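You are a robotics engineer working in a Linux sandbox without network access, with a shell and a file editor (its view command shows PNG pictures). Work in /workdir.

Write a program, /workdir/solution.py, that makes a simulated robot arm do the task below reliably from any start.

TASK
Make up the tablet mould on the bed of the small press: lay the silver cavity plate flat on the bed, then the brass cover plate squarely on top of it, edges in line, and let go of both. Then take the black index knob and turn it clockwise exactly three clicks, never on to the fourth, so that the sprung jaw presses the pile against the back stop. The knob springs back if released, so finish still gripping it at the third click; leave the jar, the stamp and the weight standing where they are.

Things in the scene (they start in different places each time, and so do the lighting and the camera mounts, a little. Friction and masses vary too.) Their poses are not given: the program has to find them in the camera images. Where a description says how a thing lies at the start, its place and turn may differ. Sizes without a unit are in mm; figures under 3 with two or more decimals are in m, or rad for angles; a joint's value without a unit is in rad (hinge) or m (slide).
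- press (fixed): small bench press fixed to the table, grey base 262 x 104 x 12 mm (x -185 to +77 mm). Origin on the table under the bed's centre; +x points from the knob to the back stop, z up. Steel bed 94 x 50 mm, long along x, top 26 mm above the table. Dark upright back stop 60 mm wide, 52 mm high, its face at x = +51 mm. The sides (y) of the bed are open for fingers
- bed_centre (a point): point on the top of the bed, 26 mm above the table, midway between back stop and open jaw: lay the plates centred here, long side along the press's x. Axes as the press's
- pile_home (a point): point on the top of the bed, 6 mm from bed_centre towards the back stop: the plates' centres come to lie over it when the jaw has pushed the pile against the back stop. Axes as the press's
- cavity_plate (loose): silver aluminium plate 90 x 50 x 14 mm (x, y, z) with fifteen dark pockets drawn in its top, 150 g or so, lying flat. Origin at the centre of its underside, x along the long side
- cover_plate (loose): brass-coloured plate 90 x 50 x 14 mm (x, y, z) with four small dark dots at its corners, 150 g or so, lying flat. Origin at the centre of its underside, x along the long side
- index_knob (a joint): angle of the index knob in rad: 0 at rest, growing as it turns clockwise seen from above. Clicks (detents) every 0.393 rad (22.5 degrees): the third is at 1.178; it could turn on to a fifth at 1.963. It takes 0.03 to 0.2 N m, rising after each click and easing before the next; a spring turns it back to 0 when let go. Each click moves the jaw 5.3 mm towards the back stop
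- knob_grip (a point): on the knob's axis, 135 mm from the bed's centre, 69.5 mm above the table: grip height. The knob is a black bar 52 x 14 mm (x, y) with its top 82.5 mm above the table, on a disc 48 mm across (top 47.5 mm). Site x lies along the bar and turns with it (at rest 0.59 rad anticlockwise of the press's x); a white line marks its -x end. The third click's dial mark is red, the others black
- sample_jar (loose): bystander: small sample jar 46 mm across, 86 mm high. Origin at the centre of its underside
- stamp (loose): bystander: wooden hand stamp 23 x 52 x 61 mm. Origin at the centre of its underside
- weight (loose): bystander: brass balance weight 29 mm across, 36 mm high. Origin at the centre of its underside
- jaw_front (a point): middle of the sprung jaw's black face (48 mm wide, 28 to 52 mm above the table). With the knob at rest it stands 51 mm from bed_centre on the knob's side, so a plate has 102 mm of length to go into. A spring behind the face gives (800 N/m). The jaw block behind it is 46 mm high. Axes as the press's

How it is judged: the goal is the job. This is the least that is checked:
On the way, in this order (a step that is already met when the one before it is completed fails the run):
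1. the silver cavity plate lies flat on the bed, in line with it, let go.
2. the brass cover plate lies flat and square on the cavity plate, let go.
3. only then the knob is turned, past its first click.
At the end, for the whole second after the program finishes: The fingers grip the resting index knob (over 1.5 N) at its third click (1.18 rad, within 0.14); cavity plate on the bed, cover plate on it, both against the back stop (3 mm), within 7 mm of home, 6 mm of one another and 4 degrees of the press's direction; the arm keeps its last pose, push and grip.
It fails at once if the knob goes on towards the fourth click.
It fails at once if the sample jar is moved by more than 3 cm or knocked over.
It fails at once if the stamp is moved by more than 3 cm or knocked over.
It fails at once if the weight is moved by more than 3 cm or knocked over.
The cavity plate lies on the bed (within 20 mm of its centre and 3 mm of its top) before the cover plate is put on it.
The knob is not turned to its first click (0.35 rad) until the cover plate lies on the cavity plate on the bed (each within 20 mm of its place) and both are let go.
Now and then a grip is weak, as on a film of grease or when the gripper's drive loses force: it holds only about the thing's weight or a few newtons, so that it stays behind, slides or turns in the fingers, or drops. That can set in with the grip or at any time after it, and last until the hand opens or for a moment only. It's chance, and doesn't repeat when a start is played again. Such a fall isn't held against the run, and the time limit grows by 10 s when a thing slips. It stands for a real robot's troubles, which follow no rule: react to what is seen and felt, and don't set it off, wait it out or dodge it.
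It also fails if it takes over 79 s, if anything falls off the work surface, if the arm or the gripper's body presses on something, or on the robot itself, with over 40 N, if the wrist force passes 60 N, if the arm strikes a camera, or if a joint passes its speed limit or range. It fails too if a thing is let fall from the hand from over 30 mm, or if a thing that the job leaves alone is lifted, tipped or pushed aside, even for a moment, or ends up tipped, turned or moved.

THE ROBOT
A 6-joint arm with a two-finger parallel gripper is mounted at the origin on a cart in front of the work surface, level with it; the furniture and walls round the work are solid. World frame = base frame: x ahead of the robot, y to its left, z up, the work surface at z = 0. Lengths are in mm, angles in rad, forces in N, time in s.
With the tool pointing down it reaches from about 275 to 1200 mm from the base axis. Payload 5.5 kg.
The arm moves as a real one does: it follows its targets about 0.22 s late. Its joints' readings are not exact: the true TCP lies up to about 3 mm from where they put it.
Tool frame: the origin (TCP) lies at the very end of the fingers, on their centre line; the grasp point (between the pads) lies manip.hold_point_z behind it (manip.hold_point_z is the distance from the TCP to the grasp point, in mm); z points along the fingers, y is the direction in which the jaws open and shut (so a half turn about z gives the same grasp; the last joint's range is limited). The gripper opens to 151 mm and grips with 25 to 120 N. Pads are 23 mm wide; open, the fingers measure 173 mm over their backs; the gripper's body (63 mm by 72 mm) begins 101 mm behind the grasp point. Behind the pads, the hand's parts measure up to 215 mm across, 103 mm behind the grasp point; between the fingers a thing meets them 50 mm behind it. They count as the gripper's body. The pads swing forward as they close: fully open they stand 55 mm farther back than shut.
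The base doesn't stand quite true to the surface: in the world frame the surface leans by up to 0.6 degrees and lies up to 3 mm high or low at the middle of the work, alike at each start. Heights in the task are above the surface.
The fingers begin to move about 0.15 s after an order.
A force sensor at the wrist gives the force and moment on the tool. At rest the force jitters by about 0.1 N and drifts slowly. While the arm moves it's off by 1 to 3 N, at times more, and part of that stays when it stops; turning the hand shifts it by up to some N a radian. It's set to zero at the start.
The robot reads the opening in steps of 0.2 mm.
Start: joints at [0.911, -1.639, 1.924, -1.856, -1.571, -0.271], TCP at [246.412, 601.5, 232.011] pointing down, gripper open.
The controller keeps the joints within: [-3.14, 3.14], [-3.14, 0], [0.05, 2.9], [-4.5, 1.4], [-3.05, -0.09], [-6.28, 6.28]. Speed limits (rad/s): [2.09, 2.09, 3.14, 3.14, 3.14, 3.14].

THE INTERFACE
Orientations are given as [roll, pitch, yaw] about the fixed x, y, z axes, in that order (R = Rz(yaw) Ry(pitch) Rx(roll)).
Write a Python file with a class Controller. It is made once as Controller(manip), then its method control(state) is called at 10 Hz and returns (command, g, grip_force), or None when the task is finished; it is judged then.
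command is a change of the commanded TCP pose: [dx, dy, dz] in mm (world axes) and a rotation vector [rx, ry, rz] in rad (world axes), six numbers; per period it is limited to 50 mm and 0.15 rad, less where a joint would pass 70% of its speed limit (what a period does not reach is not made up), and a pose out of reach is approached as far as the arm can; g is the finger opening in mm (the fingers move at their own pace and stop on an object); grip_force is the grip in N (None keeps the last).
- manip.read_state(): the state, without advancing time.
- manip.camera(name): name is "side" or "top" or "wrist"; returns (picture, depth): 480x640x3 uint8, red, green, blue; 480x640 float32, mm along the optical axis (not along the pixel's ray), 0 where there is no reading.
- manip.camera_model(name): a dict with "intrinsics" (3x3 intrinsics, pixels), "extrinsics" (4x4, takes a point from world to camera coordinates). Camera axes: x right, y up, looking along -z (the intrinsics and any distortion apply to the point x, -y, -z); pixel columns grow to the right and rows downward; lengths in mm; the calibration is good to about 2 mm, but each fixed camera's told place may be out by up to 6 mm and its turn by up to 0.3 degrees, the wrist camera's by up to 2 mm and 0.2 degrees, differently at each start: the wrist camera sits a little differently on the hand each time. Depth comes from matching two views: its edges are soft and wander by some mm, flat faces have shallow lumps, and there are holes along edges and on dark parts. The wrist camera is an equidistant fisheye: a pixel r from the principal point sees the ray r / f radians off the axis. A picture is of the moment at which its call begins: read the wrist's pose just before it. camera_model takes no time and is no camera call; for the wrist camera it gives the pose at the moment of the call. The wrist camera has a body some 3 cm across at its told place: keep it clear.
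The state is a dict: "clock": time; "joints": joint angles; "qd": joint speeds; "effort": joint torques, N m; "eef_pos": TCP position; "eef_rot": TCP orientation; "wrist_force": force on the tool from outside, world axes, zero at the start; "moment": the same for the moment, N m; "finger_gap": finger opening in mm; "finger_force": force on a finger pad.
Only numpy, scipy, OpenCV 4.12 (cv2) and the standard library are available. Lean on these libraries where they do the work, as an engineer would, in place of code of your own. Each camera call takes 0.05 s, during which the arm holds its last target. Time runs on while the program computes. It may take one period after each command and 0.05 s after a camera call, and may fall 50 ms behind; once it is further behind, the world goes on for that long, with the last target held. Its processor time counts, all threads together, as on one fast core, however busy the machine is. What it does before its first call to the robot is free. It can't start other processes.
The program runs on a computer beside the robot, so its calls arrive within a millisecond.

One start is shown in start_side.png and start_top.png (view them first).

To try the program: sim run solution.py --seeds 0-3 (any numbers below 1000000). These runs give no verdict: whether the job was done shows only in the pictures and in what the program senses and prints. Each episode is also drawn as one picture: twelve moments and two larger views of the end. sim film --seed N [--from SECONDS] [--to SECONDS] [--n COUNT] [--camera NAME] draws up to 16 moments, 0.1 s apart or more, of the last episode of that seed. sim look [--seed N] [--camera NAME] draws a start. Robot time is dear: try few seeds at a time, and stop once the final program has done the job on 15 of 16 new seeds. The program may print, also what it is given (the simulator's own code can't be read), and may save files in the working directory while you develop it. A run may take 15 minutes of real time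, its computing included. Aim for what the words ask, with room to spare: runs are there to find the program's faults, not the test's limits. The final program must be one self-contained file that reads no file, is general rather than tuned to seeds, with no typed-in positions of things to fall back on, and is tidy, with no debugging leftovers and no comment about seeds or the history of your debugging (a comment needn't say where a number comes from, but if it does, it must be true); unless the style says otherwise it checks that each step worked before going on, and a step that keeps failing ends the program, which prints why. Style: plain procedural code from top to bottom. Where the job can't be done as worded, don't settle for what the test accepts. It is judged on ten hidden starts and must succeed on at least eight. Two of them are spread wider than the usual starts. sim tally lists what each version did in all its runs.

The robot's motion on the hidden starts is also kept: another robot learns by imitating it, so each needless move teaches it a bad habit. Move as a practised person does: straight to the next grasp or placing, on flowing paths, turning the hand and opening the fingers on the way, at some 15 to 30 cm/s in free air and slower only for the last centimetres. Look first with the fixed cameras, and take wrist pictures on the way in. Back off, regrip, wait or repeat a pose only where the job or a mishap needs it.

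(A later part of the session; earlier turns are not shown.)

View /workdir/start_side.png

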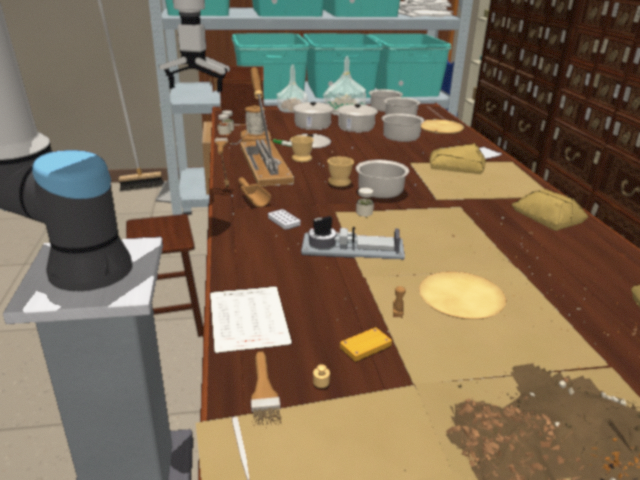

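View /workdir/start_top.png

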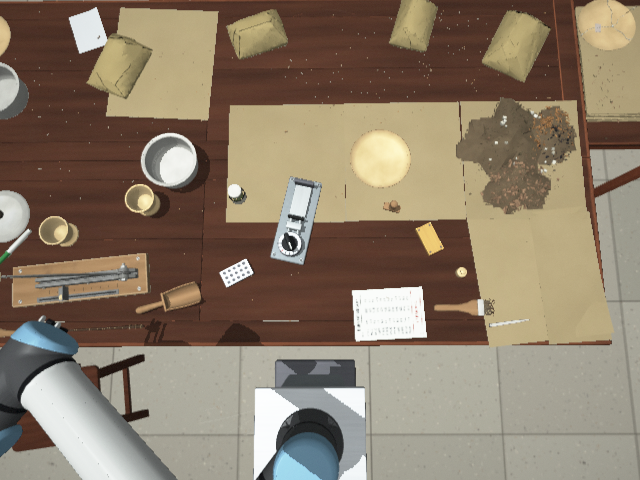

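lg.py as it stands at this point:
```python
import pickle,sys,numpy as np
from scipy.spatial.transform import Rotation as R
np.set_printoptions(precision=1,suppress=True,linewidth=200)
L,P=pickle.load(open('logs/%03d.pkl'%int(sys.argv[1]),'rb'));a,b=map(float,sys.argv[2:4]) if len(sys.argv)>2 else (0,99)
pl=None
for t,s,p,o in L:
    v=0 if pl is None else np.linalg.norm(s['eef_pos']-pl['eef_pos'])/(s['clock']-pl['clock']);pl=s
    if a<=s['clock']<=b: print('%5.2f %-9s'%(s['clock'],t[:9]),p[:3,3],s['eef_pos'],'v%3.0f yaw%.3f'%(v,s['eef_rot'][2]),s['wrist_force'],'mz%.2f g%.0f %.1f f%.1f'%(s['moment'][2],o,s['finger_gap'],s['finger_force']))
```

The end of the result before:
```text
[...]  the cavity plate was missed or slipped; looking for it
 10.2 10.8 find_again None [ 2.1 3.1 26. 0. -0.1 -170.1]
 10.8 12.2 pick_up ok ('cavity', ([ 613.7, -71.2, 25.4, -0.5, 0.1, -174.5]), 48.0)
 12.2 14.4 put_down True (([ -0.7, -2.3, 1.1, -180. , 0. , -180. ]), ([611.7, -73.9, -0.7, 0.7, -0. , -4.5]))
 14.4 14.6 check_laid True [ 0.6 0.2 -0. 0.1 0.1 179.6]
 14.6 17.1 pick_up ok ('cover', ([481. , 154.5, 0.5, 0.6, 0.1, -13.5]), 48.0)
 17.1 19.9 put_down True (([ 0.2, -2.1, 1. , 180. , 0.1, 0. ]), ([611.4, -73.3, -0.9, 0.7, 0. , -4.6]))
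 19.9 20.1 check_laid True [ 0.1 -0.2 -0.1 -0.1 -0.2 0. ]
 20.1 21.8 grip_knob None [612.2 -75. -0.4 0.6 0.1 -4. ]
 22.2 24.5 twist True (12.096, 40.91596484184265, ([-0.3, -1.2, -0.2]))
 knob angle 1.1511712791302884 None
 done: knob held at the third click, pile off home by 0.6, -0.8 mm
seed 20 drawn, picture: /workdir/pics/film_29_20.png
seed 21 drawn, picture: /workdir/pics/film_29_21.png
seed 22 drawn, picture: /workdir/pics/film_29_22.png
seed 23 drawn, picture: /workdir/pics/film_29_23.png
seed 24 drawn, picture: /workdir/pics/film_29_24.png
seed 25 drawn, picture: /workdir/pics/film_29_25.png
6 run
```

```bash
cd /workdir; python3 lg.py 8931 15 16.2; echo; python3 lg.py 384 | awk '{print}' | python3 -c "
import sys,re
L=sys.stdin.readlines()
for i,l in enumerate(L):
    t=float(l[:5])
    if 4.8<t<5.6 or 9.6<t<12.6: print(l,end='')"; python3 lg.py 5407 17.5 20.6
```

```text
15.02 put_down  [626.6  19.9  72.5] [611.9  66.8  71.6] v197 yaw-0.190 [-0.3 -1.3 -1.9] mz0.01 g40 48.0 f41.7
15.12 put_down  [628.2  14.9  64.7] [617.4  49.6  72. ] v181 yaw-0.192 [-0.2 -1.4 -1. ] mz0.01 g40 48.0 f41.7
15.22 put_down  [628.3  14.7  55.7] [621.9  35.4  72. ] v149 yaw-0.194 [-0.3 -1.1 -1. ] mz0.00 g40 48.0 f41.7
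15.37 put_down  [628.3  14.7  47.9] [626.1  21.9  67.8] v 98 yaw-0.195 [-0.6 -1.2 -1.2] mz0.01 g40 48.0 f41.7
15.47 put_down  [628.3  14.7  45.8] [627.4  17.9  62.7] v 66 yaw-0.196 [-0.9 -1.  -1.3] mz0.01 g40 48.0 f41.7
15.57 put_down  [628.6  14.9  45.2] [627.9  16.1  56.2] v 68 yaw-0.196 [-0.  -0.5 -0.1] mz0.00 g40 51.3 f0.0
15.72 put_down  [629.7  14.9  50.8] [629.7  14.9  50.8] v 39 yaw-0.196 [-9.6  2.1 44. ] mz0.01 g68 40.9 f22.4
15.82 put_down  [629.7  14.9  50.8] [631.7  14.2  50.7] v 20 yaw-0.196 [-9.8  2.3 53.7] mz0.03 g68 40.7 f27.0
15.92 put_down  [629.7  14.9  50.8] [631.1  14.4  50.4] v  6 yaw-0.196 [ 0.1 -0.9  2.4] mz-0.01 g68 47.0 f0.8
16.02 check_lai [629.8  14.8  58.6] [629.5  14.8  49.7] v 18 yaw-0.196 [-0.3 -0.4 -0. ] mz-0.01 g68 63.0 f0.0
16.12 check_lai [629.8  14.7  71.6] [629.5  14.9  50.5] v  8 yaw-0.196 [-0.  -0.9 -0.6] mz0.01 g68 68.0 f0.0

 4.87 pick_up   [ 535.1 -245.8   -1.4] [ 535.1 -245.7   -0.5] v 12 yaw2.060 [-0.1  0.1  0. ] mz0.02 g40 65.7 f0.0
 4.97 pick_up   [ 535.1 -245.8   -1.4] [ 535.2 -245.8   -1. ] v  5 yaw2.060 [-2.1  1.1  5.5] mz-0.04 g40 49.7 f3.9
 5.07 put_down  [ 535.1 -245.8    6.4] [ 535.6 -246.2   -0.7] v  7 yaw2.060 [-2.2  1.9 12.3] mz0.01 g40 48.0 f42.9
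 5.17 put_down  [ 535.1 -245.8   22. ] [ 535.5 -246.1   -0.5] v  2 yaw2.060 [ 0.2 -0.5 -0.8] mz0.01 g40 48.0 f41.7
 5.27 put_down  [ 536.3 -243.3   42. ] [ 534.9 -245.6    1.9] v 25 yaw2.060 [-0.4  0.4 -1.3] mz0.00 g40 49.5 f8.0
 5.42 find_agai [ 535.3 -244.8   60.8] [ 535.2 -245.6   13.9] v 80 yaw2.059 [ 0.7  0.1 -0.9] mz0.01 g72 40.7 f0.0
 5.52 find_agai [ 534.9 -245.6   74.2] [ 535.5 -245.    25.8] v119 yaw2.047 [-0.4 -0.5 -0.5] mz0.00 g72 39.9 f0.0
 9.67 put_down  [621.1 -79.   53.3] [615.6 -91.2  69.6] v 77 yaw0.048 [-0.4  0.7 -0.7] mz-0.01 g40 48.0 f41.7
 9.77 put_down  [621.1 -79.   44.3] [618.2 -85.8  66.9] v 66 yaw-0.005 [-0.3  0.1 -1.5] mz0.01 g40 48.0 f41.7
 9.87 put_down  [621.6 -77.9  36.3] [619.7 -82.3  61.1] v 69 yaw-0.038 [-0.6  0.8 -1.4] mz-0.02 g40 48.0 f41.7
10.02 put_down  [621.5 -77.7  30.1] [620.7 -80.   50.6] v 72 yaw-0.060 [-0.   0.2  0.1] mz-0.01 g40 51.5 f0.0
10.17 find_agai [621.5 -77.7  31.7] [621.3 -78.7  41.6] v 61 yaw-0.065 [ 0.3  0.2 -0.3] mz-0.01 g72 40.3 f0.0
10.27 find_agai [621.5 -77.7  41.2] [621.5 -78.2  36.6] v 50 yaw-0.067 [-17.    4.8  52.5] mz0.08 g72 40.1 f30.3
10.37 find_agai [621.5 -77.7  58.4] [623.4 -78.9  36. ] v 21 yaw-0.068 [ 1.1 -3.3  8.5] mz-0.00 g72 46.3 f4.0
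10.47 find_agai [614.  -78.9  72.6] [621.3 -77.8  36.6] v 24 yaw-0.068 [-0.7  0.3 -1.1] mz-0.00 g72 62.4 f0.0
10.57 find_agai [609.8 -79.6  81.6] [621.  -77.9  45.1] v 85 yaw-0.069 [-0.  -1.  -0.9] mz-0.01 g72 72.0 f0.0
10.67 find_agai [609.8 -79.6  85. ] [618.7 -78.3  57.3] v124 yaw-0.069 [0.  0.1 0.8] mz0.00 g72 72.0 f0.0
10.77 pick_up   [610.7 -77.9  80.6] [615.1 -78.9  68.8] v121 yaw-0.069 [-0.3 -0.1  1.7] mz0.01 g72 72.0 f0.0
10.92 pick_up   [612.3 -74.7  78.8] [611.7 -79.4  79.5] v 75 yaw-0.067 [-0.4 -0.1  1.4] mz-0.01 g72 72.0 f0.0
11.02 pick_up   [613.4 -72.6  69. ] [611.1 -78.7  81.1] v 18 yaw-0.053 [-0.4 -0.3  0.6] mz0.01 g72 72.0 f0.0
11.12 pick_up   [613.7 -71.6  56.5] [611.5 -77.2  80.1] v 19 yaw-0.019 [-0.5  0.   0.4] mz-0.01 g72 72.0 f0.0
11.27 pick_up   [613.7 -71.4  43.5] [612.7 -74.4  73.6] v 48 yaw0.037 [-0.3  0.2  0.6] mz-0.01 g72 72.0 f0.0
11.37 pick_up   [613.7 -71.3  32.2] [613.4 -73.1  66.4] v 73 yaw0.065 [0.5 0.6 1. ] mz0.00 g72 72.0 f0.0
11.47 pick_up   [613.7 -71.2  26.1] [613.8 -72.3  56.3] v102 yaw0.082 [-0.7  0.1  0.4] mz-0.01 g72 72.0 f0.0
11.57 pick_up   [613.7 -71.2  25.4] [613.8 -71.8  45.3] v110 yaw0.090 [-0.  -0.5  0.2] mz-0.00 g72 72.0 f0.0
11.67 pick_up   [613.7 -71.2  25.4] [613.7 -71.5  36.1] v 92 yaw0.094 [-0.   0.3 -0.5] mz0.00 g72 72.0 f0.0
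11.77 pick_up   [613.7 -71.2  25.4] [613.6 -71.3  30.3] v 58 yaw0.095 [-0.2  0.3 -0.1] mz-0.00 g40 72.0 f0.0
11.87 pick_up   [613.7 -71.2  25.4] [613.6 -71.2  27.5] v 28 yaw0.096 [-0.3  0.3  0.2] mz-0.00 g40 72.0 f0.0
11.97 pick_up   [613.7 -71.2  25.4] [613.7 -71.2  26.3] v 12 yaw0.096 [-0.1  0.3 -0. ] mz0.00 g40 65.7 f0.0
12.07 pick_up   [613.7 -71.2  25.4] [613.8 -71.3  25.9] v  5 yaw0.097 [-2.4  3.3  6.5] mz0.05 g40 49.7 f4.7
12.17 put_down  [613.7 -71.2  33.2] [614.3 -71.5  26.2] v  7 yaw0.097 [-2.1  0.8 10.7] mz0.00 g40 48.0 f43.3
12.27 put_down  [613.7 -71.2  48.8] [614.2 -71.4  26.3] v  2 yaw0.097 [ 0.4 -0.1 -0.4] mz-0.00 g40 48.0 f42.3
12.42 put_down  [613.4 -72.4  61.3] [613.5 -71.1  30.1] v 26 yaw0.097 [ 0.3  0.2 -3.2] mz0.00 g40 48.0 f42.2
12.52 put_down  [612.7 -74.7  68.5] [613.4 -71.2  37.4] v 73 yaw0.095 [-0.6  0.4 -1.5] mz0.01 g40 48.0 f42.2
17.58 put_down  [ 478.6 -223.6   77.6] [ 430.4 -281.3   67.4] v229 yaw-0.281 [ 0.2 -0.1 -1.9] mz0.00 g40 47.2 f46.8
17.73 put_down  [ 496.4 -202.8   78.6] [ 449.6 -258.4   70.1] v200 yaw-0.254 [ 0.6 -1.  -2.3] mz0.01 g40 47.2 f46.8
17.83 put_down  [ 514.3 -182.    78.6] [ 462.7 -243.    72.9] v204 yaw-0.236 [-1.3 -0.2 -0.9] mz0.01 g40 47.2 f46.8
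17.93 put_down  [ 532.2 -161.1   78.6] [ 478.3 -225.3   75.7] v237 yaw-0.214 [-0.5 -0.8 -0.6] mz-0.00 g40 47.2 f46.8
18.03 put_down  [ 550.1 -140.3   78.6] [ 495.1 -206.    77.3] v257 yaw-0.191 [-1.4 -0.2 -1.6] mz0.00 g40 47.2 f46.8
18.13 put_down  [ 568.  -119.5   78.6] [ 512.5 -185.8   78.1] v266 yaw-0.167 [-1.6 -0.5 -2.3] mz0.00 g40 47.2 f46.8
18.23 put_down  [585.9 -98.6  78.6] [ 530.2 -165.3   78.5] v271 yaw-0.142 [-1.1 -0.1 -2.1] mz-0.01 g40 47.2 f46.8
18.33 put_down  [603.7 -77.8  78.6] [ 548.  -144.6   78.6] v273 yaw-0.118 [-0.4  0.7 -2.7] mz-0.01 g40 47.2 f46.8
18.43 put_down  [621.6 -57.   78.6] [ 565.8 -123.9   78.7] v274 yaw-0.093 [ 0.1 -0.2 -1.4] mz0.00 g40 47.2 f46.8
18.53 put_down  [639.5 -36.1  78.6] [ 583.6 -103.1   78.8] v274 yaw-0.068 [ 0.7  0.1 -1.1] mz-0.01 g40 47.2 f46.8
18.63 put_down  [656.7 -16.1  78.6] [601.5 -82.3  78.8] v274 yaw-0.043 [ 0.1 -0.6 -2.4] mz-0.00 g40 47.2 f46.8
18.73 put_down  [670.4  -0.1  78.7] [619.3 -61.5  78.9] v274 yaw-0.018 [-0.3 -0.  -1.7] mz0.02 g40 47.2 f46.8
18.88 put_down  [680.7  12.1  78.7] [643.2 -33.3  78.8] v246 yaw0.015 [ 0.   0.6 -1.8] mz-0.01 g40 47.2 f46.8
18.98 put_down  [687.7  20.2  78.7] [655.8 -18.1  78.7] v198 yaw0.033 [-0.4 -0.1 -1.1] mz0.01 g40 47.2 f46.8
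19.08 put_down  [691.3  24.5  70.9] [667.5  -4.2  78.7] v182 yaw0.049 [ 0.1 -0.1 -1.1] mz0.00 g40 47.2 f46.8
19.18 put_down  [691.8  24.7  61.9] [677.2   7.4  78.5] v151 yaw0.063 [ 0.6  0.7 -0.7] mz0.02 g40 47.2 f46.8
19.33 put_down  [691.8  24.7  52.9] [686.5  18.6  74.1] v101 yaw0.076 [ 0.2  0.5 -1.4] mz-0.01 g40 47.2 f46.8
19.43 put_down  [691.8  24.7  49.2] [689.4  22.   68.9] v 69 yaw0.080 [ 0.5  0.4 -1.6] mz0.00 g40 47.2 f46.8
19.53 put_down  [691.8  24.7  48.6] [690.7  23.6  61.9] v 73 yaw0.082 [-0.3  0.6 -1.3] mz-0.01 g40 47.2 f46.8
19.63 put_down  [691.8  24.7  48. ] [691.2  24.3  55.6] v 63 yaw0.082 [-0.2  0.3 -1.6] mz0.01 g40 47.2 f46.8
19.73 put_down  [691.8  24.7  47.4] [691.4  24.6  51.7] v 39 yaw0.083 [-0.4  0.4 -1.9] mz0.02 g40 47.2 f46.8
19.83 put_down  [691.8  24.7  46.8] [691.5  24.7  49.7] v 21 yaw0.083 [-0.3  0.1 -1.8] mz0.02 g40 47.2 f46.8
19.93 put_down  [691.8  24.7  46.2] [691.6  24.7  48.4] v 12 yaw0.083 [-0.1  0.2 -1.7] mz0.00 g40 47.2 f46.8
20.03 put_down  [691.8  24.7  45.6] [691.6  24.8  47.5] v  9 yaw0.083 [-0.3 -0.  -1.7] mz0.01 g40 47.2 f46.8
20.13 put_down  [691.8  24.7  45. ] [691.6  24.8  46.8] v  7 yaw0.083 [-0.2 -0.  -1.8] mz0.01 g40 47.2 f46.8
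20.23 put_down  [691.8  24.7  44.4] [691.7  24.8  46.2] v  6 yaw0.083 [-0.9  0.   0.8] mz0.02 g40 47.2 f47.1
20.33 put_down  [692.1  24.6  46. ] [692.1  24.6  46. ] v  5 yaw0.083 [-1.9  0.5  7.9] mz0.00 g68 47.2 f47.8
20.43 put_down  [692.1  24.6  46. ] [692.5  24.6  45.9] v  4 yaw0.083 [-2.7  0.8 12. ] mz0.00 g68 47.2 f48.2
20.53 check_lai [692.   24.6  53.8] [692.2  24.6  45.7] v  4 yaw0.083 [-0.3  0.4  0. ] mz0.01 g68 53.6 f0.0
```

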